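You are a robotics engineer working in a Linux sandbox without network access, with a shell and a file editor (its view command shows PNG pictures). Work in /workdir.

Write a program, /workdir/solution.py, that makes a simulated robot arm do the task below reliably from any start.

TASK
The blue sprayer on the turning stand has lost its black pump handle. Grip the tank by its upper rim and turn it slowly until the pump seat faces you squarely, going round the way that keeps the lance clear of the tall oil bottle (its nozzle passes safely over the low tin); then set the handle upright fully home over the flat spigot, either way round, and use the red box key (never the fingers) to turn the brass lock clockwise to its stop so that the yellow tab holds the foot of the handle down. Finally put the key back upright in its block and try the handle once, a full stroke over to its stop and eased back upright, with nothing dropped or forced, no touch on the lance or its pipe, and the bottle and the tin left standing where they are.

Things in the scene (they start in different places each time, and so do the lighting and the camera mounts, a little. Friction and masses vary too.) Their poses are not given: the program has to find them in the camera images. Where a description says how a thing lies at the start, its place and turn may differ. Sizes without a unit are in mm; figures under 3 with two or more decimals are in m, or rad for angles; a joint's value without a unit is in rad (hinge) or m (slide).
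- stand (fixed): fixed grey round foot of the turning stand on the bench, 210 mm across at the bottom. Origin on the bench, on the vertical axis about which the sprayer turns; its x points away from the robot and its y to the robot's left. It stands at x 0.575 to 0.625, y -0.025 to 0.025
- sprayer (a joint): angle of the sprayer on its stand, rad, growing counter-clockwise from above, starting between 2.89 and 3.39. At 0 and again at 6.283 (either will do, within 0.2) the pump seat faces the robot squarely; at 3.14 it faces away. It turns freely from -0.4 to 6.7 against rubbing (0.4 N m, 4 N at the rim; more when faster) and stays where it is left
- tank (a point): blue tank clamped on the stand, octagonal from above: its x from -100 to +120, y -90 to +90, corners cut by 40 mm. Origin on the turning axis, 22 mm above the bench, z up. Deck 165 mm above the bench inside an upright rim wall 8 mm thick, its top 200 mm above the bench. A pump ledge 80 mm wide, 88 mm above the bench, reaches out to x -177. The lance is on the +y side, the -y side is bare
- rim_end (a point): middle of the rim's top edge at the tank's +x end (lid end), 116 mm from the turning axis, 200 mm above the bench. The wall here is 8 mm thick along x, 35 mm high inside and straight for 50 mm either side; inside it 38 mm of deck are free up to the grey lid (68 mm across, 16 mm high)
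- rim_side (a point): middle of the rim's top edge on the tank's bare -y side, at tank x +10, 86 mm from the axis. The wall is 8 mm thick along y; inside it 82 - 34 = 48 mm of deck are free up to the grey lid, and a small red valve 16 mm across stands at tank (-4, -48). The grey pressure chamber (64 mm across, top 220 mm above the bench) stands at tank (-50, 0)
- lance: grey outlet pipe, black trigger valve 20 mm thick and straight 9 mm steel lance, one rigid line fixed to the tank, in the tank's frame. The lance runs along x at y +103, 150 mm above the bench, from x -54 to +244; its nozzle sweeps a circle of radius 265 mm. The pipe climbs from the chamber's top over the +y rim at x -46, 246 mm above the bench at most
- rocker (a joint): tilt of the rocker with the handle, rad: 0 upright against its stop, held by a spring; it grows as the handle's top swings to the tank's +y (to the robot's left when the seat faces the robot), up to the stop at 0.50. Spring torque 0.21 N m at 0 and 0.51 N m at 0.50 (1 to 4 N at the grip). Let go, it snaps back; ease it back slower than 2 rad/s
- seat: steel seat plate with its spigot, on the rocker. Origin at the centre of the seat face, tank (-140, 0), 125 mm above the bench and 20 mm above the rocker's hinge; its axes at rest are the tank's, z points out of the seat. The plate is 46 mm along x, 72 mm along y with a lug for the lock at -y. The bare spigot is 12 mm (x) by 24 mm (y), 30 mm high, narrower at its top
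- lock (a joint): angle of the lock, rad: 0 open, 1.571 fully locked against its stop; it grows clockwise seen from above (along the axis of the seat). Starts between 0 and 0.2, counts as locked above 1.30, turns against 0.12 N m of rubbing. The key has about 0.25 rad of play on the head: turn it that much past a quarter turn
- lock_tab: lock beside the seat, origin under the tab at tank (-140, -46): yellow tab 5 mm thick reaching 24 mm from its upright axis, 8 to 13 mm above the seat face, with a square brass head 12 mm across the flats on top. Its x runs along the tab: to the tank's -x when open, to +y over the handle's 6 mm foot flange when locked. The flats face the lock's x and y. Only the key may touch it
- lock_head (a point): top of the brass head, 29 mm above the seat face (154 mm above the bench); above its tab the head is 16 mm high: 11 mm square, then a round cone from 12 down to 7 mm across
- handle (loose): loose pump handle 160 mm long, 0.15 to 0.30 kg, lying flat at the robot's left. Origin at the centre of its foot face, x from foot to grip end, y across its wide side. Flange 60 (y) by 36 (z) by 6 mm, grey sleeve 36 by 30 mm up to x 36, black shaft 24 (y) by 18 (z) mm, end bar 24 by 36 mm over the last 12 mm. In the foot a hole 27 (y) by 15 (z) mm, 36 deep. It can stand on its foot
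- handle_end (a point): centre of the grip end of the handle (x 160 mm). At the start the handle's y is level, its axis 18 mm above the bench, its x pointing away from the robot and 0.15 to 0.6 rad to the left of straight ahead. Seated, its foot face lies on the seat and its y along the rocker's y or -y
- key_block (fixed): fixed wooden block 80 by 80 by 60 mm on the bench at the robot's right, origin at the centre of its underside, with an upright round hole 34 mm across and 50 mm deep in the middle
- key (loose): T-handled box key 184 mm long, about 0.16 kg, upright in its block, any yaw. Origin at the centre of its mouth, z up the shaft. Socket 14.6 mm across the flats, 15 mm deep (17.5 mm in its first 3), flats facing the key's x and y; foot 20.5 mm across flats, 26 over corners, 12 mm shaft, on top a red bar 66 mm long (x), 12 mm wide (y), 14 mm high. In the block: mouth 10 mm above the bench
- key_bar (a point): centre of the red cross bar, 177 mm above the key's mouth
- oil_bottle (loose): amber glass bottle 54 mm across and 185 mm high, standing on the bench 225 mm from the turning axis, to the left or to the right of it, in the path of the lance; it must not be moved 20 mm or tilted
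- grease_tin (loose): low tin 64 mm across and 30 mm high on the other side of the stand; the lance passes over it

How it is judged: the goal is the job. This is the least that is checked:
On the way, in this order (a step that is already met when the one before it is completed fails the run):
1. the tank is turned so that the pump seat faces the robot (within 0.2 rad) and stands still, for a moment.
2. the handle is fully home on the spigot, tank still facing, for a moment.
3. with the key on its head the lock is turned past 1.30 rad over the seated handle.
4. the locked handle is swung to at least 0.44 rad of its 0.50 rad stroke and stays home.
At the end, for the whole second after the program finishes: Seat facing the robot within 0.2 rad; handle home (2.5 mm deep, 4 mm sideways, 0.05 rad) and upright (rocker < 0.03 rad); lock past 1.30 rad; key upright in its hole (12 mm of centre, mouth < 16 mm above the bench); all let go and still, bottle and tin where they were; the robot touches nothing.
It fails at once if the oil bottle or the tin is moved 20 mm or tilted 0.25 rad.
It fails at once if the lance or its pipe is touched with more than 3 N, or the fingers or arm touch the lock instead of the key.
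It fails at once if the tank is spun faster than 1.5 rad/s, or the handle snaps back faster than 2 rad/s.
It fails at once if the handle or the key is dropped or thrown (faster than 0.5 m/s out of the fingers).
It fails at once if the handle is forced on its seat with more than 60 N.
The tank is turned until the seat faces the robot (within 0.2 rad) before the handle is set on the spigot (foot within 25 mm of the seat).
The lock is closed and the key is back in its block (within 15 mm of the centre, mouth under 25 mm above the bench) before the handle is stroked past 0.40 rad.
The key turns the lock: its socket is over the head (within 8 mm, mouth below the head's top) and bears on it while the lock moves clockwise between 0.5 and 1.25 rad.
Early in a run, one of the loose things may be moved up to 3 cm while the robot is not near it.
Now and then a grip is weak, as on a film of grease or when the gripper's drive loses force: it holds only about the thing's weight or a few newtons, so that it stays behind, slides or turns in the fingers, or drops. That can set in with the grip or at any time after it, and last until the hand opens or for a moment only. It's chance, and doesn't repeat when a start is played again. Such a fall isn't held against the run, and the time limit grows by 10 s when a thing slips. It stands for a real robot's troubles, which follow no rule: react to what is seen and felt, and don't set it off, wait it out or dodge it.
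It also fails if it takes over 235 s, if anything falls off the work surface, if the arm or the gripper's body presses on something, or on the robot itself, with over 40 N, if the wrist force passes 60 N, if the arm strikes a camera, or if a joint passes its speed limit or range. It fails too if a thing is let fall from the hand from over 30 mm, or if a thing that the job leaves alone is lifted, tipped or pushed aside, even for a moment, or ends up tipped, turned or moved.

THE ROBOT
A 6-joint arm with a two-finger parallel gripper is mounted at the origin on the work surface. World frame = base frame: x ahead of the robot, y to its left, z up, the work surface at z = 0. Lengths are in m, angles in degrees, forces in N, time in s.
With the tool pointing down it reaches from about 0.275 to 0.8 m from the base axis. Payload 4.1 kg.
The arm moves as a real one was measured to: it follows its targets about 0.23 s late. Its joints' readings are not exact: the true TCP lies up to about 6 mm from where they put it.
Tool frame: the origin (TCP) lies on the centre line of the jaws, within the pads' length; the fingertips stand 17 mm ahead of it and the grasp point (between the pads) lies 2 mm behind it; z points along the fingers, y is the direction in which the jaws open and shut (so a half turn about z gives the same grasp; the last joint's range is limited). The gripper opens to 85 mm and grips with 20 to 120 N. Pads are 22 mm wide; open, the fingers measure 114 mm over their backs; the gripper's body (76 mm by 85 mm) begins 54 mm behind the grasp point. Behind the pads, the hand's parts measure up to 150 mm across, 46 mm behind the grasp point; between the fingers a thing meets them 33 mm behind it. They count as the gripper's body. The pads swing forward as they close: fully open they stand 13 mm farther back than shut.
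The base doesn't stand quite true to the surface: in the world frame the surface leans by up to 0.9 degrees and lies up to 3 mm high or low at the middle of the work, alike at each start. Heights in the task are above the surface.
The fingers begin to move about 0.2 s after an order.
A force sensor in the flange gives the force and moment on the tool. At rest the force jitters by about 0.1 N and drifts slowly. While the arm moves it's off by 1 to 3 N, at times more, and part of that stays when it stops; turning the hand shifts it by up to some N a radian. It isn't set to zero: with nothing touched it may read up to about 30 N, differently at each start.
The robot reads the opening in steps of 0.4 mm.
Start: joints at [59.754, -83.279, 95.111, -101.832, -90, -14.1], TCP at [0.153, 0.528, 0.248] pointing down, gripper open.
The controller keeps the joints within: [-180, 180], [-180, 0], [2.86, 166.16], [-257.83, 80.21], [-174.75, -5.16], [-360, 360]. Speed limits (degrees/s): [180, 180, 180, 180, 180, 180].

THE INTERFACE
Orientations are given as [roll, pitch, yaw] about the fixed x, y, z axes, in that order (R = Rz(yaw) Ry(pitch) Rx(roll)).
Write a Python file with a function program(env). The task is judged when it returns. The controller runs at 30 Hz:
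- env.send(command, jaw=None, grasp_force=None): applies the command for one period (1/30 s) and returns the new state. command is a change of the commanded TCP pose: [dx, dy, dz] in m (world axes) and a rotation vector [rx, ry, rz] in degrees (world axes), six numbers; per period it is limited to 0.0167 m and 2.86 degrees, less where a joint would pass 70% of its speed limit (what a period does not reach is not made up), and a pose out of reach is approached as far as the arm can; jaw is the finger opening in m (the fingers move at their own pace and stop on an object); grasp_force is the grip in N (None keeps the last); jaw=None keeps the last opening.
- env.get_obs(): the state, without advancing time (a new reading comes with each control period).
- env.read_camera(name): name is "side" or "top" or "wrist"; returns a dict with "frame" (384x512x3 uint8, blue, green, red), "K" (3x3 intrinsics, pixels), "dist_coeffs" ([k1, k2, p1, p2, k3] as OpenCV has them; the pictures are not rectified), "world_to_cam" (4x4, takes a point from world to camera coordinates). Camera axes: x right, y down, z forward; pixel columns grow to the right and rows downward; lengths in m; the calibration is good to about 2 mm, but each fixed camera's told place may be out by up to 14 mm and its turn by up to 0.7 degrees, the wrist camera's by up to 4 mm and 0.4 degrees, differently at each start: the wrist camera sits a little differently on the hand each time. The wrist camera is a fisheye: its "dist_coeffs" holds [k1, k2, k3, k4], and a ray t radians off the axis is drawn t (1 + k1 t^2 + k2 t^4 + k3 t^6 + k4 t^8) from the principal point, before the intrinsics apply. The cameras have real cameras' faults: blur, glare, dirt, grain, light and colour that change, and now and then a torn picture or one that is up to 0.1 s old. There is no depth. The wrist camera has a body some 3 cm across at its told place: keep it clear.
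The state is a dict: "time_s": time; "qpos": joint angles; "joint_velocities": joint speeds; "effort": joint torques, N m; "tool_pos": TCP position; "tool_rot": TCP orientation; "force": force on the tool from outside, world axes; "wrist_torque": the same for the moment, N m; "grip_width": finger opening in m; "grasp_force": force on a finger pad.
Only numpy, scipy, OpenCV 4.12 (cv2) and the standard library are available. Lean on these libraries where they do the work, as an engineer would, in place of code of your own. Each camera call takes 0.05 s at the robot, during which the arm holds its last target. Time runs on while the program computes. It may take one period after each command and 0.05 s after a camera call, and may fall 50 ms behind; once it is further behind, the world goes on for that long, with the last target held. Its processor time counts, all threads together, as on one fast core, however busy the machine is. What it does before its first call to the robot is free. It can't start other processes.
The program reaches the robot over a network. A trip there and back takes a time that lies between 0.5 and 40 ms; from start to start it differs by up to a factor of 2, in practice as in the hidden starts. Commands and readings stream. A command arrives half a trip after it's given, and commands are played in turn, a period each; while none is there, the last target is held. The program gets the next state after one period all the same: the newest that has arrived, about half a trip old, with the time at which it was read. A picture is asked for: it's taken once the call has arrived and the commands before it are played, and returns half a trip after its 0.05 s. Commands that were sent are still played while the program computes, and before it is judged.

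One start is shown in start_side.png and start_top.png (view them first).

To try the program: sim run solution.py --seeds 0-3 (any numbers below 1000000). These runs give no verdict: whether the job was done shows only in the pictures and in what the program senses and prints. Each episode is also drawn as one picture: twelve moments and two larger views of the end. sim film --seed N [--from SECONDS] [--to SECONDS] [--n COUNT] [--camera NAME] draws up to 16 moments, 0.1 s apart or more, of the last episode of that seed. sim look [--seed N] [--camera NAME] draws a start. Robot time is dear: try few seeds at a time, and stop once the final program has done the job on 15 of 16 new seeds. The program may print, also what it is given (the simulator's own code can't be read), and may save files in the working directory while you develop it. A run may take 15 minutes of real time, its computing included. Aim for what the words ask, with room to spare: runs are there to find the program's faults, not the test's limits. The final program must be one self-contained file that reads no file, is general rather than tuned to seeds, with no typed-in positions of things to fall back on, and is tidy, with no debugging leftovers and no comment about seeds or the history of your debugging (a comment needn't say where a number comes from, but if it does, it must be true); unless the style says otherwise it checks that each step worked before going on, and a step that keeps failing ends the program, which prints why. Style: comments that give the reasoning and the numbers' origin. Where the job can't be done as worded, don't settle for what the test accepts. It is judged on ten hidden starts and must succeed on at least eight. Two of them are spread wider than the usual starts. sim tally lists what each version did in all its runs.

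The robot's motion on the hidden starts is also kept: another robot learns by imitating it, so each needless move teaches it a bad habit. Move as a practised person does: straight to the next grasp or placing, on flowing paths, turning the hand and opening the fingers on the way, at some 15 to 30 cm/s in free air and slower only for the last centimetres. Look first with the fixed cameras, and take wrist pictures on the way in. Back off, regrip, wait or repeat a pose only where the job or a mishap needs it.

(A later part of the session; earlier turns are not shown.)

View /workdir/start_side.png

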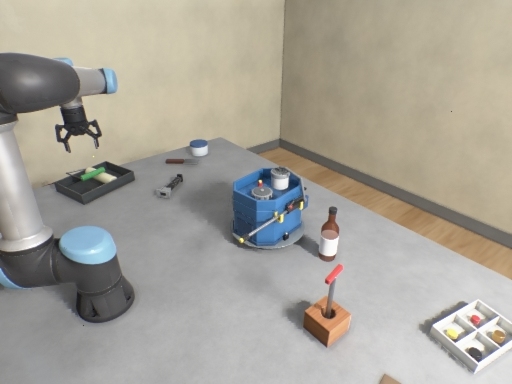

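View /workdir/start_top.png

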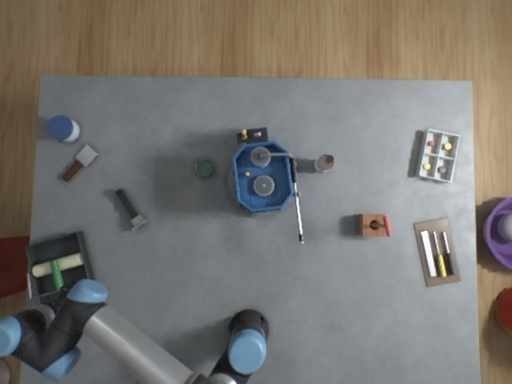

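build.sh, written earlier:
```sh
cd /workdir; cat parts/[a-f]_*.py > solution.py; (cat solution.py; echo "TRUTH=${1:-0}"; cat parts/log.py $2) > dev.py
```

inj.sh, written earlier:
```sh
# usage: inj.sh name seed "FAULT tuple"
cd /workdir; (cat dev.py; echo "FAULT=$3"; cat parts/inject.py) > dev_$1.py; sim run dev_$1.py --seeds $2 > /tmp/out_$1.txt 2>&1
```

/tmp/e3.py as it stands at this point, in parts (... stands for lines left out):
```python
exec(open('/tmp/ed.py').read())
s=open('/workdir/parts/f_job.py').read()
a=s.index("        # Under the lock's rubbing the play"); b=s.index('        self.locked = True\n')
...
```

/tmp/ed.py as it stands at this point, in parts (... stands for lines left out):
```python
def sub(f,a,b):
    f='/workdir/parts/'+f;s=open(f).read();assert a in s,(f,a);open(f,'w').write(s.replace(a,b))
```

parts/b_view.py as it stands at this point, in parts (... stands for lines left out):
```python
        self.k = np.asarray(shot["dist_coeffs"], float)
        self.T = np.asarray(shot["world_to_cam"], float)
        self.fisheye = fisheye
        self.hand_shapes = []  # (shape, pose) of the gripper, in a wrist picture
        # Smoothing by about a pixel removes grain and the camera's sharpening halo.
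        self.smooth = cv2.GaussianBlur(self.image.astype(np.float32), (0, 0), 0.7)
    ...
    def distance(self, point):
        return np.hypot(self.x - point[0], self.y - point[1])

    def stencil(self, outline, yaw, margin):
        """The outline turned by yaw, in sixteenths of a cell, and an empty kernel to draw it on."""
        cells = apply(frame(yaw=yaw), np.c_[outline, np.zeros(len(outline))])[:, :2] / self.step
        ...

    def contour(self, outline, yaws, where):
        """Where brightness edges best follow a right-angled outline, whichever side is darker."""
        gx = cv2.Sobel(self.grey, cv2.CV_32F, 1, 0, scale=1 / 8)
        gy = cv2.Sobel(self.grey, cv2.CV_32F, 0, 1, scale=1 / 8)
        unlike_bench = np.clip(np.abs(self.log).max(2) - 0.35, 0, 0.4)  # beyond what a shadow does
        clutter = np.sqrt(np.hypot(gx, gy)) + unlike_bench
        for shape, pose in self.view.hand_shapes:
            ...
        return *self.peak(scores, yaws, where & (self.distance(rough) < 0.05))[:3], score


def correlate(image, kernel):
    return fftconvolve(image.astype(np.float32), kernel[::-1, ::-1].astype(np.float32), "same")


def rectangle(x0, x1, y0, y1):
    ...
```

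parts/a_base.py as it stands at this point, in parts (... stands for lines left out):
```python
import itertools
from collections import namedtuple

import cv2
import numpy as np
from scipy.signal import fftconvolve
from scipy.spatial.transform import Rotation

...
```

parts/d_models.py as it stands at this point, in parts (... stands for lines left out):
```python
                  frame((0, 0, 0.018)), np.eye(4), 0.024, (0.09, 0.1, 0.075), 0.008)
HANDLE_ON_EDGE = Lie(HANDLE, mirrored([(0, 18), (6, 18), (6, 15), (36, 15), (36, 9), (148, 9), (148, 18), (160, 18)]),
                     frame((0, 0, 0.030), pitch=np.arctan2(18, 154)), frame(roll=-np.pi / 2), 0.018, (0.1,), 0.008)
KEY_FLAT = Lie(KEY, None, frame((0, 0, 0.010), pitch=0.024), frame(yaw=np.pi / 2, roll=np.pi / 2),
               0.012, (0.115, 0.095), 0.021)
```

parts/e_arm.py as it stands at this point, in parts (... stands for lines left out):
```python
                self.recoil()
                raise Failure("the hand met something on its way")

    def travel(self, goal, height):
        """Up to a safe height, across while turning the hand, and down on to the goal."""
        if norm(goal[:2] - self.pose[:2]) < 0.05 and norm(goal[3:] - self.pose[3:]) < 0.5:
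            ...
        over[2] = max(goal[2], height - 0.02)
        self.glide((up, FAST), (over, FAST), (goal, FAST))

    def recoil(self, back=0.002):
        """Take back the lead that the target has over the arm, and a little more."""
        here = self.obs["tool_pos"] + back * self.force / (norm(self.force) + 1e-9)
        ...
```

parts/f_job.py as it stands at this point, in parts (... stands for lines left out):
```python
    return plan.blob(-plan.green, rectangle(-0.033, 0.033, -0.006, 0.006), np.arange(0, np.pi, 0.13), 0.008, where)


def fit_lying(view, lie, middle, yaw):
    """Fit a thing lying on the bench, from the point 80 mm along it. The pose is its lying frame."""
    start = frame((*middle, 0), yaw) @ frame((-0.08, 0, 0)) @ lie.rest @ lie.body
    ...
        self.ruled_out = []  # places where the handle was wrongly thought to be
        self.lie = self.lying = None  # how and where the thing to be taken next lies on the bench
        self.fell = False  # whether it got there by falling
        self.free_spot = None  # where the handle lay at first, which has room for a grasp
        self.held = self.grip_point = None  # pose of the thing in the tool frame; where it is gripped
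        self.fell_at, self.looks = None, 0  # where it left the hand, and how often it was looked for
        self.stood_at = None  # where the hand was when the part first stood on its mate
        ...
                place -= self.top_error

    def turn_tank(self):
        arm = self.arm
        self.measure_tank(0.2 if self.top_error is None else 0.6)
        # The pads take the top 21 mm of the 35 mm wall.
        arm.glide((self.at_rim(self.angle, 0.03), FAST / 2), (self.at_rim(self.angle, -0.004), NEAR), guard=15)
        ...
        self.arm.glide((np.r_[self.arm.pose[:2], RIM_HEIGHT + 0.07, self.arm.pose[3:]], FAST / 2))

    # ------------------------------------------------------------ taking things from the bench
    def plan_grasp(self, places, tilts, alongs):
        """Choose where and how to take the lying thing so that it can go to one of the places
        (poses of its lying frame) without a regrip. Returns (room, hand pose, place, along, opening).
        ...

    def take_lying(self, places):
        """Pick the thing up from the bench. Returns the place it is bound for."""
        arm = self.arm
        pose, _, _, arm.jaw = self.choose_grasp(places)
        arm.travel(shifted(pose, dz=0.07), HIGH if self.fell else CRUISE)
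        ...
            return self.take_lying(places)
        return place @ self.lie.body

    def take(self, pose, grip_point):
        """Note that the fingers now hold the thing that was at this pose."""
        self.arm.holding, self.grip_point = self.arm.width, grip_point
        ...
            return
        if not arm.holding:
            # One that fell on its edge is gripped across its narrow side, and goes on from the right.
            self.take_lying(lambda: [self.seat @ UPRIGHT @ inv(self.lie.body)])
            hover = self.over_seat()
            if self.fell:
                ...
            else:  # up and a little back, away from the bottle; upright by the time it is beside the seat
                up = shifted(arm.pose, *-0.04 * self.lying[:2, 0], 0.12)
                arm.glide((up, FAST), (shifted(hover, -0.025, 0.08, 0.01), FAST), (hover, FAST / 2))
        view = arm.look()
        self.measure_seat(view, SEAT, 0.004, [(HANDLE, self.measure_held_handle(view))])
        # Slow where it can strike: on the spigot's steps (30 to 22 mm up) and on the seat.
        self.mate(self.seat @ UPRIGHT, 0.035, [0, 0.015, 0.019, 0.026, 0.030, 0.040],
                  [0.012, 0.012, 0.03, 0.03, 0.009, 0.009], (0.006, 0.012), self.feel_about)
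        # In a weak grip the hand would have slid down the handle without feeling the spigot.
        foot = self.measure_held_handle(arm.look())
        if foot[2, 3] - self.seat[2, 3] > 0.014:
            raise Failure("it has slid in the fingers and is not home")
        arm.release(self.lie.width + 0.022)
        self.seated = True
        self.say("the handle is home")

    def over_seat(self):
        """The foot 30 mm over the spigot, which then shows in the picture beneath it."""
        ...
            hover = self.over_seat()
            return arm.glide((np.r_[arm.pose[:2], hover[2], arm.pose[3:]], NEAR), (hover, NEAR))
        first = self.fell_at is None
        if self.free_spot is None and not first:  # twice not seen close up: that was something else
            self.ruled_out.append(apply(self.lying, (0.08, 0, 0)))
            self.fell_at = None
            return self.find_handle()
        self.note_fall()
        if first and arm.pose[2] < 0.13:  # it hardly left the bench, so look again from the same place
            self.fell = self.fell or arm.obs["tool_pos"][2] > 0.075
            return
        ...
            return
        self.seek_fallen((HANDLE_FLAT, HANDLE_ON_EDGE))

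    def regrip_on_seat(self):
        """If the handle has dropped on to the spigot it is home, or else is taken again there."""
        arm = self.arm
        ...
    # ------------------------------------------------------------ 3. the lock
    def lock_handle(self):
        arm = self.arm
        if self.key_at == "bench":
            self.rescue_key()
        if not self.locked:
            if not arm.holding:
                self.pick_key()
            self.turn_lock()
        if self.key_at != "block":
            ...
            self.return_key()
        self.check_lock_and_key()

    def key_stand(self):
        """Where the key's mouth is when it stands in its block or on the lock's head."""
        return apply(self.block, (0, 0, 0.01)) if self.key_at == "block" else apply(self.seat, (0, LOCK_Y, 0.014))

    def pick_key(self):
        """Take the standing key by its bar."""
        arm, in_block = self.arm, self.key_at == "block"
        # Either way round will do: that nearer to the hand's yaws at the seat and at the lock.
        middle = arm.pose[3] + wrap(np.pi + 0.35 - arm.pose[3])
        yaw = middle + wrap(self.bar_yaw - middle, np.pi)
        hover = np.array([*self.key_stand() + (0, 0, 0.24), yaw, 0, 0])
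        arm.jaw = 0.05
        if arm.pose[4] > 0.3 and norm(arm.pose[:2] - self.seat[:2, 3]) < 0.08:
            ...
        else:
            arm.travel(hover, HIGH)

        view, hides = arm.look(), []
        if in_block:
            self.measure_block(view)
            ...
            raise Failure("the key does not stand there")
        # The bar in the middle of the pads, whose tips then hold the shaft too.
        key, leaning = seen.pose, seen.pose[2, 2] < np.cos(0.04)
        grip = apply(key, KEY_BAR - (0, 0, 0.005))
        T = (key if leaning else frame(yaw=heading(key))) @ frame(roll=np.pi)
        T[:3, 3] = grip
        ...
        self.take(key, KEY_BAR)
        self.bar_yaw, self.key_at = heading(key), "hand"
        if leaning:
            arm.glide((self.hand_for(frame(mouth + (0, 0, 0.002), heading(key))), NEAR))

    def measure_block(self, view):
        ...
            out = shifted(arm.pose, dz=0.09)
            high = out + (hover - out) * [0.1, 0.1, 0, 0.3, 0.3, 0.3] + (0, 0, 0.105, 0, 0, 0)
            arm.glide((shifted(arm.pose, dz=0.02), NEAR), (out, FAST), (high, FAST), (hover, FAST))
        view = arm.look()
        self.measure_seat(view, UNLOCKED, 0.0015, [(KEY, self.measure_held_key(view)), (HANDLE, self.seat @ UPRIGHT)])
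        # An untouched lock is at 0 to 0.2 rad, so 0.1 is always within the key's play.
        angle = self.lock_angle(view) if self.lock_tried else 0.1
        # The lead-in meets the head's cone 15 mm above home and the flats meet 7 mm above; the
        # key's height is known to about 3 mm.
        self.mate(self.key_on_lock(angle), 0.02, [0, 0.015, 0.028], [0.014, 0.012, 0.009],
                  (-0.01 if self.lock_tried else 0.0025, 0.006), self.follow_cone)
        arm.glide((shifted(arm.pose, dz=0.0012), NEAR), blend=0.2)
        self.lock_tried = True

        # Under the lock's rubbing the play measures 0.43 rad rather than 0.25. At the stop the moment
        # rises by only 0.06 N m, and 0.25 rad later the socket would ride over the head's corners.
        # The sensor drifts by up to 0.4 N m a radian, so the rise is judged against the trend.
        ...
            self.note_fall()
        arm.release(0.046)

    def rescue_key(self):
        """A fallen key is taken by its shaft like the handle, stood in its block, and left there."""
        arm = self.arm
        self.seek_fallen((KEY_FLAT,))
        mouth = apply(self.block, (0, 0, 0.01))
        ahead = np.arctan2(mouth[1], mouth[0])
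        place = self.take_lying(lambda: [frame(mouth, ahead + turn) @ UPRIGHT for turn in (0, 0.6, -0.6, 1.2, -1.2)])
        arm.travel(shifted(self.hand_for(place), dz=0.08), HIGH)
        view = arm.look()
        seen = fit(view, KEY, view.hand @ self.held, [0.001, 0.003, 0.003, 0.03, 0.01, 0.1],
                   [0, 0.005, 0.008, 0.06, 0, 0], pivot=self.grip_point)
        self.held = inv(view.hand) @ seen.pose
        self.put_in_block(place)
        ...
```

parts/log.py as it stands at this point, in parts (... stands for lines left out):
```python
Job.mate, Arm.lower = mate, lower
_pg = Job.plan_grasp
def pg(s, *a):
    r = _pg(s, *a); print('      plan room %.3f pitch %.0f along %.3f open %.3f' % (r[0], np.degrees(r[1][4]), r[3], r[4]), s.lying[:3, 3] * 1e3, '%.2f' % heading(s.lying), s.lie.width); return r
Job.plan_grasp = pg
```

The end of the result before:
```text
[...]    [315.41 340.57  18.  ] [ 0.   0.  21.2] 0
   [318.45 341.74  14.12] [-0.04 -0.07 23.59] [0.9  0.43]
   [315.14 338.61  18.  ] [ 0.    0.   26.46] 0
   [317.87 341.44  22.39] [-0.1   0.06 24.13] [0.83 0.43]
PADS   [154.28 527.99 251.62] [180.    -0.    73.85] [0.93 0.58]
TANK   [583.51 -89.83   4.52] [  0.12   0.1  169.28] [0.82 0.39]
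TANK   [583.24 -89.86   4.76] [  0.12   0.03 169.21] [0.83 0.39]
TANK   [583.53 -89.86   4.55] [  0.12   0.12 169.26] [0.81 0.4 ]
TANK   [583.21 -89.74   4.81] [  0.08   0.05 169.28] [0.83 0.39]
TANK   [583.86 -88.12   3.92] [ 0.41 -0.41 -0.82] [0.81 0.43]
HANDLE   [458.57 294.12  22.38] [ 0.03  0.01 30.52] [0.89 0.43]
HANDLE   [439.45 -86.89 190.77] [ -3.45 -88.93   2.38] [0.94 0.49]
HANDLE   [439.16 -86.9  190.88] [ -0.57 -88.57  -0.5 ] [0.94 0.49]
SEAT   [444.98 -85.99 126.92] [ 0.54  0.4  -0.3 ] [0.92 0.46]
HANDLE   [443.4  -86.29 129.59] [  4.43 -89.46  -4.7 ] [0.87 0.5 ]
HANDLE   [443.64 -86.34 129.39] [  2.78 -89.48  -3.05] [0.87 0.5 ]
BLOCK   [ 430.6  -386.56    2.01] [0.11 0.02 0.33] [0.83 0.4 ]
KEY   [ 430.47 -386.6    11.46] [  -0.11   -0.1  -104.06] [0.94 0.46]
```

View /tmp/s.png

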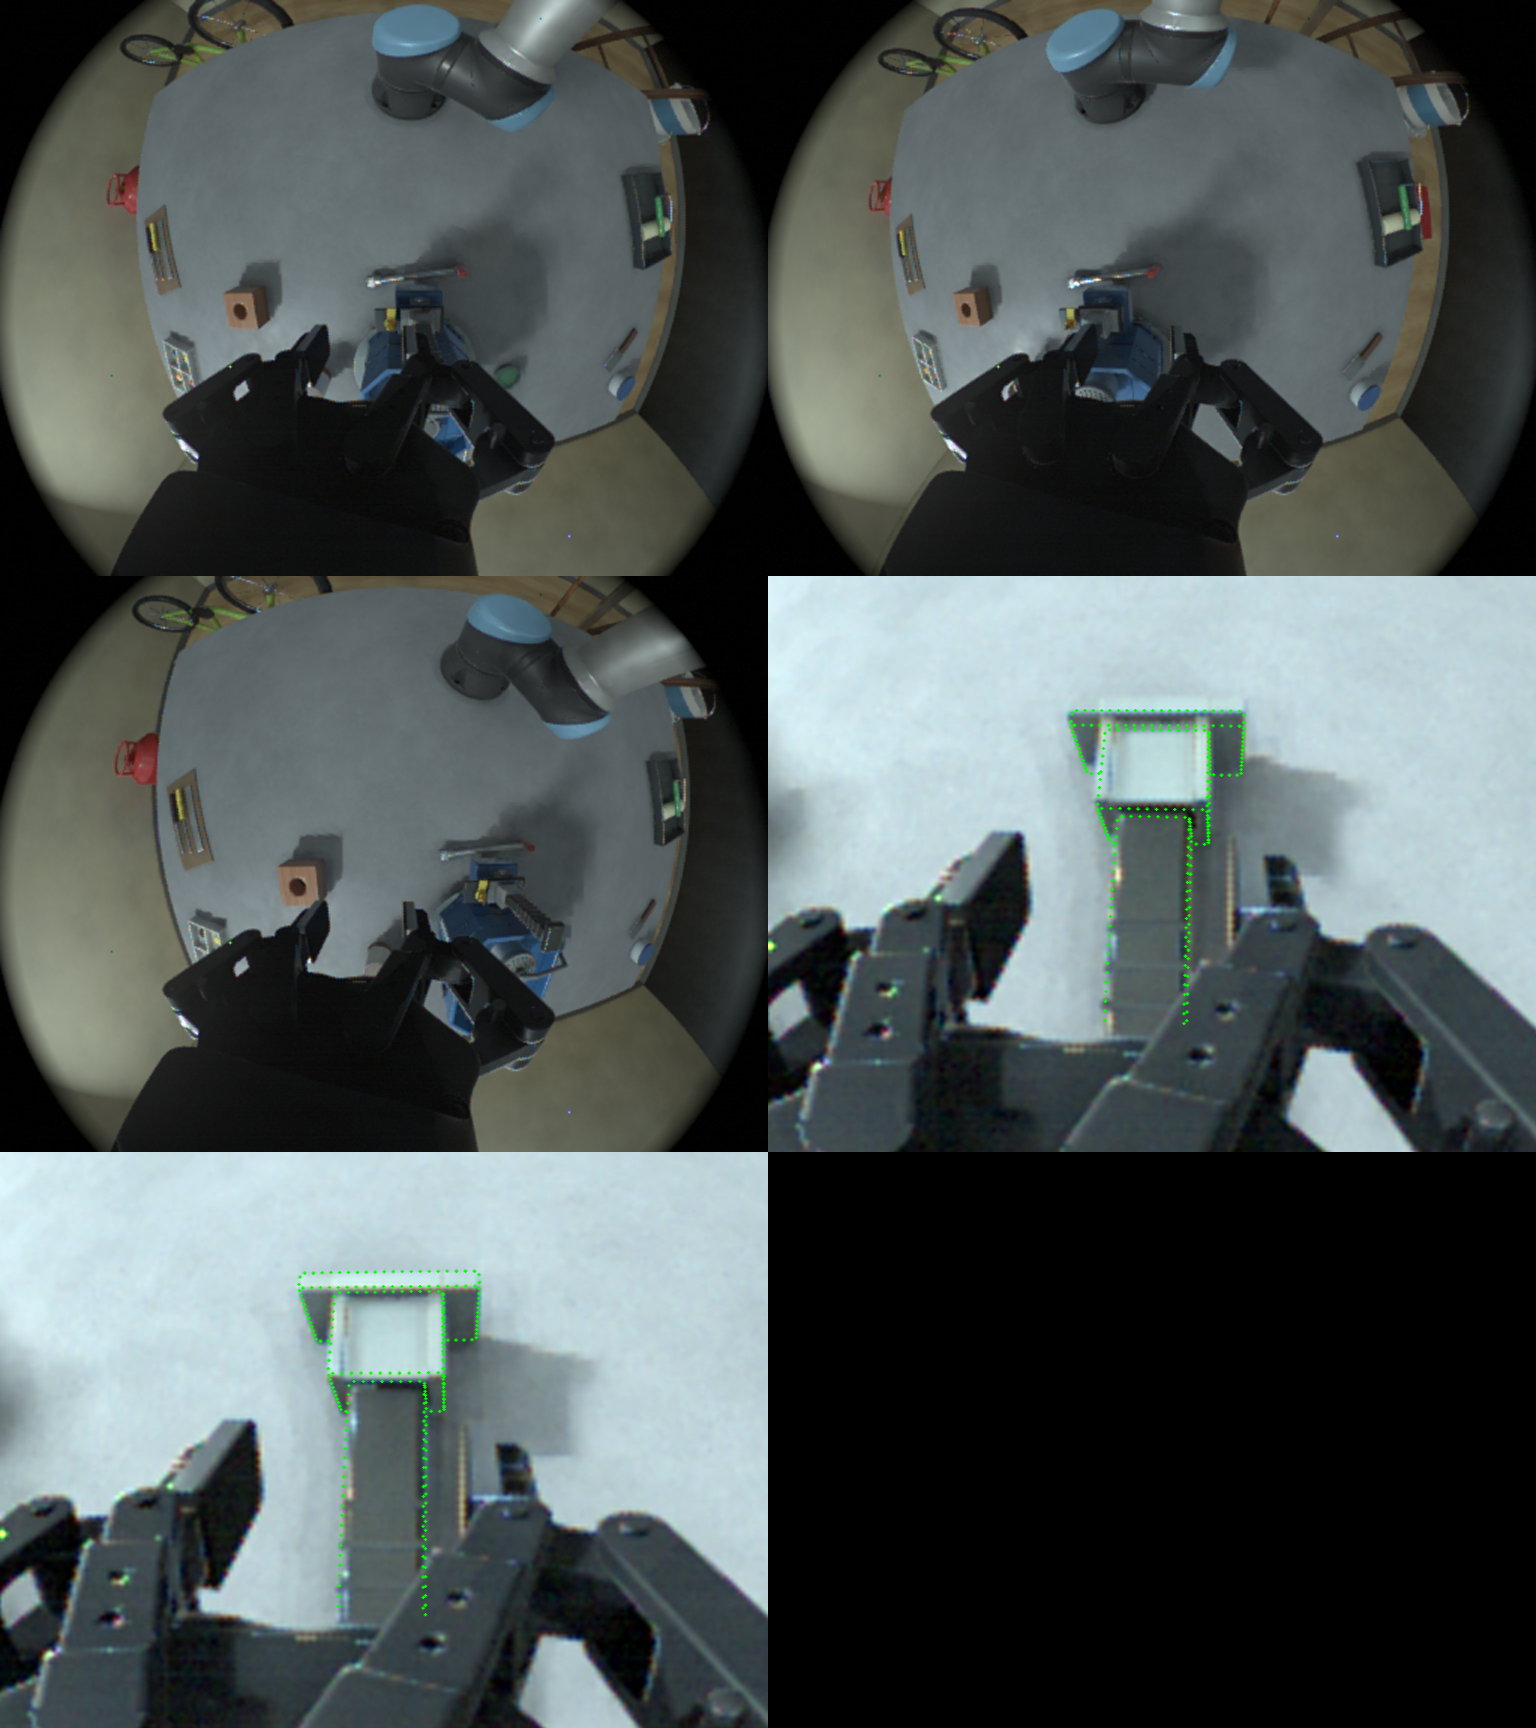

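```bash
cd /workdir && sed -i 's/hand_shapes/screens/g' parts/*.py /tmp/dev.py && cat > /tmp/e5.py <<'E'
exec(open('/tmp/ed.py').read())
def between(f,a,b):
    s=open('/workdir/parts/'+f).read(); i=s.index(a); return s[i:s.index(b,i)]
sub('b_view.py','# (shape, pose) of the gripper, in a wrist picture','# (shape, pose) of known things in the way, such as the gripper')
sub('b_view.py','''    def stencil(''','''    def hidden(self):
        """The cells that the view's screens hide."""
        points = self.points.reshape(-1, 3)
        hits = [shape.hides(pose, self.view.eye, points) for shape, pose in self.view.screens]
        return np.any([np.zeros(len(points)), *hits], 0).reshape(self.x.shape)

    def gradients(self):
        return (cv2.Sobel(self.grey, cv2.CV_32F, *order, scale=1 / 8) for order in ((1, 0), (0, 1)))

    def stencil(''')
sub('b_view.py','''        gx = cv2.Sobel(self.grey, cv2.CV_32F, 1, 0, scale=1 / 8)
        gy = cv2.Sobel(self.grey, cv2.CV_32F, 0, 1, scale=1 / 8)
''','''        gx, gy = self.gradients()
''')
sub('b_view.py',between('b_view.py','        for shape, pose in self.view.screens:\n            hidden','        sides ='),'''        hidden = self.hidden()
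        gx[hidden] = gy[hidden] = clutter[hidden] = 0
''')
sub('b_view.py','''

def correlate(''','''
    def spoke(self, hub, length):
        """The direction in which a thin straight thing of this length leaves a point."""
        edges = np.sqrt(np.hypot(*self.gradients())) * ~self.hidden()
        centre = (hub[0] - self.x[0, 0]) / self.step, (hub[1] - self.y[0, 0]) / self.step
        rays = cv2.warpPolar(edges, (40, 360), centre, length / self.step,
                             cv2.INTER_LINEAR | cv2.WARP_FILL_OUTLIERS)
        return np.radians(gaussian_filter1d(rays[:, 8:].mean(1), 2, mode="wrap").argmax())


def correlate(''')
sub('a_base.py','from scipy.signal','from scipy.ndimage import gaussian_filter1d\nfrom scipy.signal')

sub('d_models.py',between('d_models.py','KEY_FLAT = ','0.021)')+'0.021)','''KEY_FLAT = Lie(KEY, None, frame((0, 0, 0.010), pitch=0.024), frame(yaw=np.pi / 2, roll=np.pi / 2),
               0.012, (0.115, 0.095), 0.021)
KEY_ON_END = Lie(KEY, None, frame((0, 0, 0.010), pitch=-0.133), frame(pitch=np.pi / 2),  # on an end of its bar
                 0.012, (0.115, 0.095), 0.005)
HANDLE_LIES, KEY_LIES = (HANDLE_FLAT, HANDLE_ON_EDGE), (KEY_FLAT, KEY_ON_END)''')

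sub('e_arm.py',between('e_arm.py','    def travel(','    def recoil'),'''    def travel(self, goal, height, tight=True):
        """Up to a safe height, across while turning the hand, and down on to the goal: straight
        down where it is tight, otherwise on a slant that takes in the end of the turn."""
        if norm(goal[:2] - self.pose[:2]) < 0.05 and norm(goal[3:] - self.pose[3:]) < 0.5:
            return self.glide((goal, FAST))
        up = shifted(self.pose, dz=max(height - self.pose[2], 0))
        over = goal + (up - goal) * [0.12, 0.12, 0, 0.25, 0.25, 0.25] * (not tight)
        over[2] = max(goal[2], height - 0.02 * (not tight))
        self.glide((up, FAST), (over, FAST), (goal, FAST))

''')

sub('f_job.py',between('f_job.py','def fit_lying','class Job'),'''def fit_lying(view, lie, middle, yaw, bench):
    """Fit a thing lying on the bench, from the point 80 mm along it. The pose is its lying frame.
    The height is not searched: a top face as bright as the bench would let it sink."""
    start = frame((*middle, bench), yaw) @ frame((-0.08, 0, 0)) @ lie.rest @ lie.body
    axes = np.kron(np.eye(2), np.abs(lie.body[:3, :3].T))  # from the lying frame's axes to its own
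    seen = fit(view, lie.shape, start, axes @ [0.01, 0.01, 0.0015, LEVEL, LEVEL, 0.05],
               axes @ [0.014, 0.009, 0, 0, 0, 0.07], pivot=apply(inv(lie.body), (0.06, 0, 0)))
    return seen._replace(pose=seen.pose @ inv(lie.body))


# A way to take a lying thing: the room it leaves, the hand's pose and tilt, how far along the
# thing it grips and from what opening, and the place (of its lying frame) that it can then reach.
Grasp = namedtuple("Grasp", "room pose tilt along opening place")


''')
sub('f_job.py',between('f_job.py','    def plan_grasp','    def take(self'),'''    def plan_grasp(self, lying, places, tilts, alongs):
        """The first of these grasps with 2 cm of room, or else the roomiest.

        The hand leans towards the thing's top end by `tilt`, and so after a quarter turn away from
        it by the rest. Too much tilt is out of reach at the bench, too little folds the arm up.
        """
        obstacles, best = self.obstacles(), None
        for place, tilt, along, gap in itertools.product(places, tilts, alongs, (0.022, 0.012)):
            grasp = tool([along, 0, self.lie.lift, np.pi, -np.radians(tilt), 0])
            pose, end = self.arm.pose_of(lying @ grasp), self.arm.pose_of(place @ grasp)
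            opening = self.lie.width + gap
            room = min(clearance(pose, opening, obstacles), reach_margin(pose), reach_margin(end))
            if self.lie.shape is KEY:  # the seat always has room for the hand; the block may not
                room = min(room, clearance(end, opening, obstacles))
            if best is None or room > best.room + 0.002:
                best = Grasp(room, pose, tilt, along, opening, place)
            if room > 0.02:
                break
        return best

    def free_spot(self, grasp, places):
        """The nearest spot with room for the proper grasp, to which this one can carry the thing
        just above the bench without it or the hand coming nearer to anything."""
        obstacles, held = np.array(self.obstacles()), inv(self.lying) @ tool(grasp.pose)

        def room(lying):
            axis = apply(lying, np.linspace((0, 0, 0), (0.18, 0, 0), 7))[:, None, :2]
            pose = self.arm.pose_of(lying @ held)
            return np.minimum(0.015, [(norm(axis - obstacles[:, :2], axis=2) - obstacles[:, 2]).min() - 0.033,
                                      clearance(pose, grasp.opening, obstacles), reach_margin(pose)])

        least = room(self.lying) - 0.002
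        for far, turn in itertools.product((0.05, 0.08, 0.12, 0.17, 0.23), (0, 0.7, -0.7, 1.5, -1.5)):
            for way in circle(far, n=8)[[4, 3, 5, 2, 6, 1, 7, 0]]:  # towards the robot first
                path = [twist(u * np.r_[way, 0, 0, 0, turn], grasp.pose[:3]) @ self.lying for u in (1, 0.67, 0.33)]
                x, y, _ = apply(path[0], (0.08, 0, 0))
                if (x > 0.3 and abs(y) < 0.42  # the bench's ends are not known to be clear
                        and all(np.all(room(lying) > least) for lying in path)
                        and self.plan_grasp(path[0], places, (45, 30), self.lie.alongs[:1]).room > 0.02):
                    return path[0]
        raise Failure("there is no free spot to move it to")

    def see_lying(self, view, starts):
        """Fit each (lie, middle, yaw) and keep the one with the most evidence."""
        found = []
        for lie, middle, yaw in starts:
            with contextlib.suppress(Failure):  # hidden by the hand
                found.append((fit_lying(view, lie, middle, yaw, self.tank[2, 3]), lie))
        seen, lie = max(found, key=lambda f: f[0].evidence, default=(None, None))
        if seen is None or seen.found < 0.55:
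            raise Failure("it is not to be seen on the bench")
        self.lie, self.lying = lie, seen.pose

    def see_close(self):
        """From just above the grasp. The handle may have been nudged 3 cm since it was last seen."""
        view, middle, yaw = self.arm.look(), apply(self.lying, (0.08, 0, 0))[:2], heading(self.lying)
        starts = [(self.lie, middle, yaw)]
        if self.lie.shape is HANDLE:
            plan = Plan.around(view, middle, 0.17, 0.027, 0.00275)
            for lie in HANDLE_LIES[:1 + self.fell]:
                x, y, turn, _ = plan.contour(lie.outline, yaw + np.arange(-0.2, 0.21, 0.05), plan.distance(middle) < 0.05)
                starts.append((lie, (x, y), turn))
        self.see_lying(view, starts)

    def look_round(self):
        """A picture from above the place of a fall, or from the next side if that showed nothing.
        Whatever else is known to stand there is blanked out."""
        arm, self.fell = self.arm, True
        self.looks += 1
        spot = self.fell_at + (0, (0, 0.15, -0.15)[self.looks % 3])
        spot *= np.clip(norm(spot), 0.36, 0.7) / norm(spot)
        arm.travel(arm.pose_of(tool([*spot, HIGH, np.pi, 0, 0])), HIGH)
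        view = arm.look()
        blanked = copy.copy(view)
        scene = Shape([Solid(circle(r + 0.006, x, y, 10) * 1e3, -5, 1e3 * top + 5, "")
                       for x, y, r, top in self.obstacles()])
        blanked.screens = [*view.screens, (scene, np.eye(4))]
        plan = Plan.around(blanked, self.fell_at, 0.4, 0.022, 0.0035)
        return view, plan, (plan.distance(self.fell_at) < 0.33) & (np.abs(plan.distance((0, 0)) - 0.52) < 0.32)

    def take_lying(self, places, height):
        """Pick the thing up from the bench, coming in at `height`. Returns the place it is bound for.
        From a tight spot it is first drawn out by whatever grasp fits in there."""
        arm = self.arm
        grasp = self.plan_grasp(self.lying, places(), (45, 38, 30, 22), self.lie.alongs)
        tight = grasp.room < 0.003
        if tight:
            grasp = self.plan_grasp(self.lying, [self.lying], (0, 20, -20, 40, -40), (0.07, 0.1, 0.048, 0.135))
        if grasp.room < -0.006:  # the model of the hand errs on the large side by about this much
            raise Failure("there is no room to take it")
        arm.jaw = grasp.opening
        arm.travel(shifted(grasp.pose, dz=0.07), height, self.fell or grasp.room < 0.03)
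        self.see_close()
        self.handle_seen = True
        grasp = self.plan_grasp(self.lying, [self.lying] if tight else places(), [grasp.tilt],
                                [grasp.along] if tight else self.lie.alongs)
        if grasp.room < (-0.008 if tight else -0.002):
            raise Failure("it lies otherwise than it seemed to")
        place = self.free_spot(grasp, places()) if tight else grasp.place
        arm.jaw, pose = grasp.opening, grasp.pose
        arm.glide((shifted(pose, dz=0.03), FAST / 2), (shifted(pose, dz=0.008), NEAR), (pose, NEAR / 2), guard=12)
        if self.lie is KEY_FLAT:  # the thin shaft needs the very tips, so feel for the bench
            arm.tare()
            arm.lower(arm.pose[2], [0, 0.012], [0.01, 0.01])
            arm.glide((shifted(arm.pose, dz=0.0025), NEAR), blend=0.2)
        arm.grip(100, self.lie.width)
        self.take(self.lying @ self.lie.body, apply(inv(self.lie.body), (grasp.along, 0, 0)))
        if not tight:
            return place @ self.lie.body
        down = self.hand_for(place @ self.lie.body)
        arm.glide((shifted(arm.pose, dz=0.015), NEAR), (shifted(down, dz=0.015), FAST / 2), (shifted(down, dz=0.003), NEAR))
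        arm.release(grasp.opening)
        self.lying = place
        return self.take_lying(places, 0.1)

''')
sub('a_base.py','import itertools\n','import contextlib\nimport copy\nimport itertools\n')
sub('f_job.py','''        self.free_spot = None  # where the handle lay at first, which has room for a grasp
''','''        self.handle_seen = False  # from close by
''')
sub('f_job.py','if self.free_spot is None and not first:','if not self.handle_seen and not first:')
sub('f_job.py','''            self.take_lying(lambda: [self.seat @ UPRIGHT @ inv(self.lie.body)])''','''            self.take_lying(lambda: [self.seat @ UPRIGHT @ inv(self.lie.body)], HIGH if self.fell else CRUISE)''')
sub('f_job.py',between('f_job.py','        if first and arm.pose[2] < 0.13:','    def regrip_on_seat'),'''        if first and (arm.pose[2] < 0.13 or self.held is None):  # it hardly left the bench, if at all
            self.fell = self.fell or (self.held is not None and arm.obs["tool_pos"][2] > 0.075)
            return
        if first and norm(self.fell_at - self.seat[:2, 3]) < 0.04 and self.regrip_on_seat():
            return
        _, plan, where = self.look_round()
        # Either end of the outline found may be the foot, and it is the fit that tells.
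        peaks = [(lie, *plan.contour(lie.outline, np.arange(0, 2 * np.pi, 0.12), where)) for lie in HANDLE_LIES]
        self.see_lying(plan.view, [(lie, (x, y), yaw + flip) for lie, x, y, yaw, score in peaks
                                   for flip in (0, np.pi) if score > 0.02])

''')

sub('f_job.py','''        if self.key_at == "bench":
            self.rescue_key()
''','''        if self.key_at == "bench":
            self.seek_key()
        if self.key_at == "bench":
            self.rescue_key()
''')
sub('f_job.py',between('f_job.py','    def key_stand','    def pick_key'),'''    def key_stand(self, where):
        """Where the key's mouth is when it stands in its "block" or on the "lock"."""
        return apply(self.block, (0, 0, 0.01)) if where == "block" else apply(self.seat, (0, LOCK_Y, 0.014))

    def see_standing_key(self, view, where):
        """The key's pose if it stands there. The mouth is taken to be in the middle; the bar shows
        the yaw and any lean, which the wide hole allows up to 0.3 rad."""
        mouth = self.key_stand(where)
        plan = Plan.around(view, mouth, 0.11, mouth[2] + 0.171, 0.002)
        x, y, turn, red = red_bar(plan, plan.distance(mouth) < 0.06)
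        lean = np.array([mouth[1] - y, x - mouth[0], 0]) / 0.177
        key = twist([*mouth, *lean * (norm(lean) > 0.04)]) @ frame(yaw=turn)
        with contextlib.suppress(Failure):  # hidden by the hand
            seen = fit(view, KEY, key, [0.0005, 0.0005, 0.001, 0.02, 0.02, 0.1], [0, 0, 0, 0.04, 0.04, 0.12],
                       [(BLOCK, self.block)])
            if red > 0.045 and seen.found > 0.5:
                return seen.pose
        return None

''')
sub('f_job.py','''        arm, in_block = self.arm, self.key_at == "block"
''','''        arm = self.arm
''')
sub('f_job.py','self.key_stand() + (0, 0, 0.24)','self.key_stand(self.key_at) + (0, 0, 0.24)')
sub('f_job.py',between('f_job.py','        view, hides = arm.look(), []','        grip = apply(key'),'''        view = arm.look()
        if self.key_at == "block":
            self.measure_block(view)
        key = self.see_standing_key(view, self.key_at)
        if key is None:
            if self.fell_at is not None:
                self.key_at = "bench"
            raise Failure("the key does not stand there")
        if abs(wrap(heading(key) - yaw)) > np.pi / 2:
            key = key @ frame(yaw=np.pi)
        # The bar in the middle of the pads, whose tips then hold the shaft too.
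        leaning = key[2, 2] < np.cos(0.04)
''')
sub('f_job.py','frame(mouth + (0, 0, 0.002), heading(key))','frame(key[:3, 3] + (0, 0, 0.002), heading(key))')
sub('f_job.py',between('f_job.py','    def rescue_key','        mouth = apply(self.block'),'''    def seek_key(self):
        """A dropped key may have landed in its block or on the lock. If not, its red bar shows on
        the bench, and the shaft leads away from that."""
        view, plan, where = self.look_round()
        for stand in ("block", "lock"):
            key = self.see_standing_key(view, stand)
            if key is not None:
                self.key_at, self.bar_yaw = stand, heading(key)
                return
        *bar, _, red = plan.blob(-plan.green * ~plan.hidden(), circle(0.007), where=where)
        if red < 0.04:
            raise Failure("the key is not to be seen")
        # The blob may be anywhere on a bar that lies flat, so look for the whole bar too.
        starts = []
        for lie, hub in zip(KEY_LIES, (red_bar(plan, plan.distance(bar) < 0.035)[:2], bar)):
            way = plan.spoke(hub, 0.18)
            starts.append((lie, hub + 0.097 * np.array([np.cos(way), np.sin(way)]), way + np.pi))
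        self.see_lying(plan.view, starts)

    def rescue_key(self):
        """A fallen key is taken by its shaft like the handle, stood in its block, and left there."""
        arm = self.arm
''')
sub('f_job.py','''        place = self.take_lying(lambda: [frame(mouth, ahead + turn) @ UPRIGHT for turn in (0, 0.6, -0.6, 1.2, -1.2)])''','''        places = [frame(mouth, ahead + turn) @ UPRIGHT for turn in (0, 0.6, -0.6, 1.2, -1.2)]
        place = self.take_lying(lambda: places, HIGH)''')
sub('f_job.py','''        seen = fit(view, KEY, view.hand @ self.held, [0.001, 0.003, 0.003, 0.03, 0.01, 0.1],
                   [0, 0.005, 0.008, 0.06, 0, 0], pivot=self.grip_point)''','''        across = np.eye(3)[np.abs(self.held[1, :3]).argmax()]  # it can slide and turn between the pads
        seen = fit(view, KEY, view.hand @ self.held, [*(0.003 - 0.002 * across), *(0.01 + 0.02 * across)],
                   [*0.006 * (1 - across), *0.06 * across], pivot=self.grip_point)''')
sub('log.py',"print('      plan room %.3f pitch %.0f along %.3f open %.3f' % (r[0], np.degrees(r[1][4]), r[3], r[4]), s.lying[:3, 3] * 1e3, '%.2f' % heading(s.lying), s.lie.width); return r","a[0] is s.lying and print('      plan room %.3f tilt %.0f along %.3f open %.3f' % (r.room, r.tilt, r.along, r.opening), s.lying[:3, 3] * 1e3, '%.2f' % heading(s.lying), s.lie.width, s.lie.lift); LOG['obst'] = s.obstacles(); return r")
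E
python3 /tmp/e5.py; sh build.sh
sim run dev.py --seeds 21 > /tmp/out_a.txt & sh inj.sh b 20 "(.024,1.3,False,.35,.016,1)" & sh inj.sh c 22 "(.012,1.7,False,.45,.012,1)" & sh inj.sh d 23 "(.012,.5,False,.45,.012,1)" & wait; cat /tmp/out_[abcd].txt
```

```text
seed 21: ran (60.97 s, 0.97 s of it while the program computed)
  peaks (forces smoothed over 0.04 s; joint_speed as a share of its limit): {'wrist_N': 21.56, 'joint_speed': 0.5}
  printed:
     11.2 s  the seat faces the robot, -0.00 rad off
          plan room -0.009 tilt 45 along 0.075 open 0.046 [508.19 252.43  18.  ] 0.26 0.024 0.008
          plan room 0.027 tilt 0 along 0.048 open 0.046 [508.19 252.43  18.  ] 0.26 0.024 0.008
          plan room 0.033 tilt 0 along 0.048 open 0.046 [504.04 249.7   21.94] 0.26 0.024 0.008
          plan room 0.031 tilt 45 along 0.090 open 0.046 [468.68 285.05  21.94] 0.26 0.024 0.008
          plan room 0.032 tilt 45 along 0.090 open 0.046 [466.1  283.99  23.33] 0.25 0.024 0.008
     28.7    lower True [0.07 0.02 1.95] F [-2.23  0.53  8.02] M [ 0.18 -0.79  0.16]
     29.2 s  the handle is home
     39.9    lower True [ 0.03 -0.02  1.07] F [-0.58  0.31  9.35] M [0.04 0.25 0.01]
     43.6 s  the lock is at its stop
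     49.5    lower True [ 0.08 -0.06 -0.45] F [-0.24  0.55 10.12] M [ 0.41  0.1  -0.01]
     49.9 s  the key is in its block
     52.6 s  the tab stands at 1.54 rad
     56.5 s  stroke of 0.52 rad
     59.5 s  done: the seat is -0.02 rad off, the tab at 1.53 rad
    LOG data/run_219807156.pkl
seed 21 drawn, picture: /workdir/pics/film_55_21.png
1 run
seed 20: ran (64.53 s, 2.02 s of it while the program computed)
  peaks (forces smoothed over 0.04 s; joint_speed as a share of its limit): {'wrist_N': 21.35, 'joint_speed': 0.55}
  printed:
     10.9 s  the seat faces the robot, +0.00 rad off
          plan room 0.065 tilt 45 along 0.090 open 0.046 [316.45 341.88  18.  ] 0.42 0.024 0.008
          plan room 0.065 tilt 45 along 0.090 open 0.046 [317.87 341.38  22.28] 0.42 0.024 0.008
     17.4 INJECT [377.11 277.28 196.45]
    fitting the handle: it slipped out of the fingers; trying again
          plan room 0.013 tilt 22 along 0.100 open 0.040 [341.46 231.59  34.33] -0.01 0.018 0.008
          plan room 0.012 tilt 22 along 0.100 open 0.040 [338.34 232.02  33.07] -0.01 0.018 0.008
     34.2    lower True [-0.02  0.07  1.03] F [-1.47  0.85 13.32] M [3.19 0.12 0.34]
     34.7 s  the handle is home
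     44.3    lower True [ 0.08 -0.04  1.54] F [-0.14 -0.48 10.11] M [0.04 0.29 0.01]
     48.0 s  the lock is at its stop
     53.4    lower True [ 0.1  -0.17 -0.32] F [-1.41  1.6  14.74] M [0.56 0.29 0.01]
     53.8 s  the key is in its block
     56.1 s  the tab stands at 1.52 rad
     60.0 s  stroke of 0.52 rad
     63.0 s  done: the seat is -0.01 rad off, the tab at 1.52 rad
    LOG data/run_219815655.pkl
seed 20 drawn, picture: /workdir/pics/film_56_20.png
1 run
seed 22: ran (66.88 s, 1.62 s of it while the program computed)
  peaks (forces smoothed over 0.04 s; joint_speed as a share of its limit): {'wrist_N': 20.29, 'joint_speed': 0.49}
  printed:
     11.1 s  the seat faces the robot, +0.01 rad off
          plan room 0.051 tilt 45 along 0.090 open 0.046 [419.29 374.18  18.  ] 0.18 0.024 0.008
          plan room 0.057 tilt 45 along 0.090 open 0.046 [414.13 372.36  22.32] 0.16 0.024 0.008
     23.0    lower True [0.04 0.01 2.34] F [-2.84  1.09  8.85] M [ 0.2  -0.86  0.22]
     23.6 s  the handle is home
     29.6 INJECT [ 419.81 -212.    366.92]
    locking the handle: it slipped out of the fingers; trying again
    locking the handle: it is not to be seen on the bench; trying again
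    locking the handle: the key does not stand there; trying again
    locking the handle: the fingers closed to 0 mm, not 12 mm; trying again
    locking the handle: the fingers closed to 0 mm, not 12 mm; trying again
    locking the handle: the fingers closed to 0 mm, not 12 mm; trying again
    locking the handle: the fingers closed to 0 mm, not 12 mm; trying again
    Stopped: locking the handle keeps failing: the fingers closed to 0 mm, not 12 mm
    LOG data/run_219819878.pkl
seed 22 drawn, picture: /workdir/pics/film_53_22.png
1 run
seed 23: ran (107.46 s, 0.65 s of it while the program computed)
  peaks (forces smoothed over 0.04 s; joint_speed as a share of its limit): {'wrist_N': 23.95, 'joint_speed': 0.46}
  printed:
     10.9 s  the seat faces the robot, -0.01 rad off
          plan room 0.032 tilt 45 along 0.090 open 0.046 [469.79 294.15  18.  ] 0.50 0.024 0.008
          plan room 0.040 tilt 45 along 0.090 open 0.046 [458.58 294.11  22.47] 0.53 0.024 0.008
     21.5    lower True [ 0.12 -0.01 24.53] F [-2.7   1.51 10.35] M [ 0.38 -1.16  0.25]
     23.9    lower True [-2.25 -0.06  2.88] F [-0.81  0.36  8.02] M [ 0.02 -1.27  0.11]
     24.5 s  the handle is home
     29.4 INJECT [ 430.86 -386.31  195.07]
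    locking the handle: it slipped out of the fingers; trying again
     42.3    lower True [ 0.05 -0.05  0.75] F [-0.8   0.47  9.61] M [0.09 0.26 0.02]
     45.7 s  the lock is at its stop
     51.0    lower True [ 0.04 -0.05 -0.13] F [-0.36  0.63 10.75] M [ 0.34  0.23 -0.01]
     51.4 s  the key is in its block
     53.5 s  the tab stands at 1.43 rad
    locking the handle: the lock is not closed; trying again
     63.1    lower True [ 0.27 -0.03 10.58] F [ 0.74  0.69 10.86] M [ 0.25 -0.43 -0.  ]
     63.7    lower True [ 2.04  1.44 10.76] F [-0.8  -0.72  8.93] M [-0.27  0.18  0.  ]
     64.4    lower True [ 0.58 -0.08 10.67] F [ 0.05  0.01 10.71] M [ 0.21 -0.23  0.01]
     65.0    lower True [ 1.86  1.4  10.8 ] F [-0.17 -0.35  7.7 ] M [-0.21  0.01 -0.01]
     65.6    lower True [ 2.21 -0.23 10.58] F [-0.04  0.41  7.06] M [0.12 0.17 0.02]
     66.4    lower True [ 3.99 -1.49  7.57] F [-1.29 -0.19  9.47] M [0.08 0.25 0.01]
     67.0    lower True [ 2.55 -1.17  7.77] F [-0.39 -0.62  8.27] M [ 0.1  -0.2   0.01]
     67.6    lower True [ 3.82 -0.02  7.66] F [-1.44 -1.23  9.73] M [-0.19  0.24  0.02]
     68.2    lower True [ 2.24 -1.34  7.63] F [ 0.55  0.63 10.19] M [ 0.29 -0.31  0.  ]
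     68.8    lower True [3.66 0.26 7.81] F [-1.5  -1.1   8.52] M [-0.29  0.18  0.  ]
     69.4    lower True [ 2.15 -1.24  7.7 ] F [-0.34 -0.38  9.71] M [ 0.21 -0.32  0.03]
     70.1    lower True [3.66 0.2  7.64] F [-0.28 -0.42 10.04] M [-0.17  0.2   0.03]
     70.6    lower True [ 2.17 -0.99  7.8 ] F [ 0.63 -0.57  8.17] M [ 0.12 -0.33  0.02]
     71.2    lower True [3.7  0.23 7.69] F [-1.1  -1.94  9.7 ] M [-0.31  0.21  0.03]
     71.9    lower True [ 2.18 -1.33  7.65] F [0.6  0.19 9.94] M [ 0.29 -0.31  0.01]
     72.5    lower True [3.73 0.27 7.64] F [-1.15 -1.15 10.56] M [-0.26  0.27  0.02]
     73.1    lower True [ 2.07 -1.18  7.64] F [-0.11 -0.68 10.39] M [ 0.19 -0.33  0.02]
     73.7    lower True [3.59 0.26 7.82] F [-0.37 -0.62  8.2 ] M [-0.24  0.11  0.01]
    locking the handle: it would not go on; trying again
     79.0    lower True [ 0.11 -0.17  0.11] F [-1.17  0.62 13.44] M [ 0.44  0.4  -0.  ]
     79.3 s  the key is in its block
     87.7    lower True [ 0.05 -0.04  7.43] F [0.55 0.35 3.2 ] M [ 0.07 -0.02 -0.  ]
     88.8    lower True [1.77 0.64 0.68] F [0.44 0.47 9.18] M [0.07 0.23 0.  ]
     89.5    lower True [0.04 1.72 0.72] F [ 1.09 -1.3   9.31] M [-0.5  -0.1   0.01]
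     91.4 s  the lock is at its stop
     96.6    lower True [ 0.02 -0.05 -0.16] F [-0.69  0.31 10.5 ] M [ 0.31  0.25 -0.01]
     97.0 s  the key is in its block
     99.1 s  the tab stands at 1.51 rad
    103.0 s  stroke of 0.52 rad
    106.0 s  done: the seat is -0.02 rad off, the tab at 1.49 rad
    LOG data/run_219914220.pkl
seed 23 drawn, picture: /workdir/pics/film_54_23.png
1 run
```

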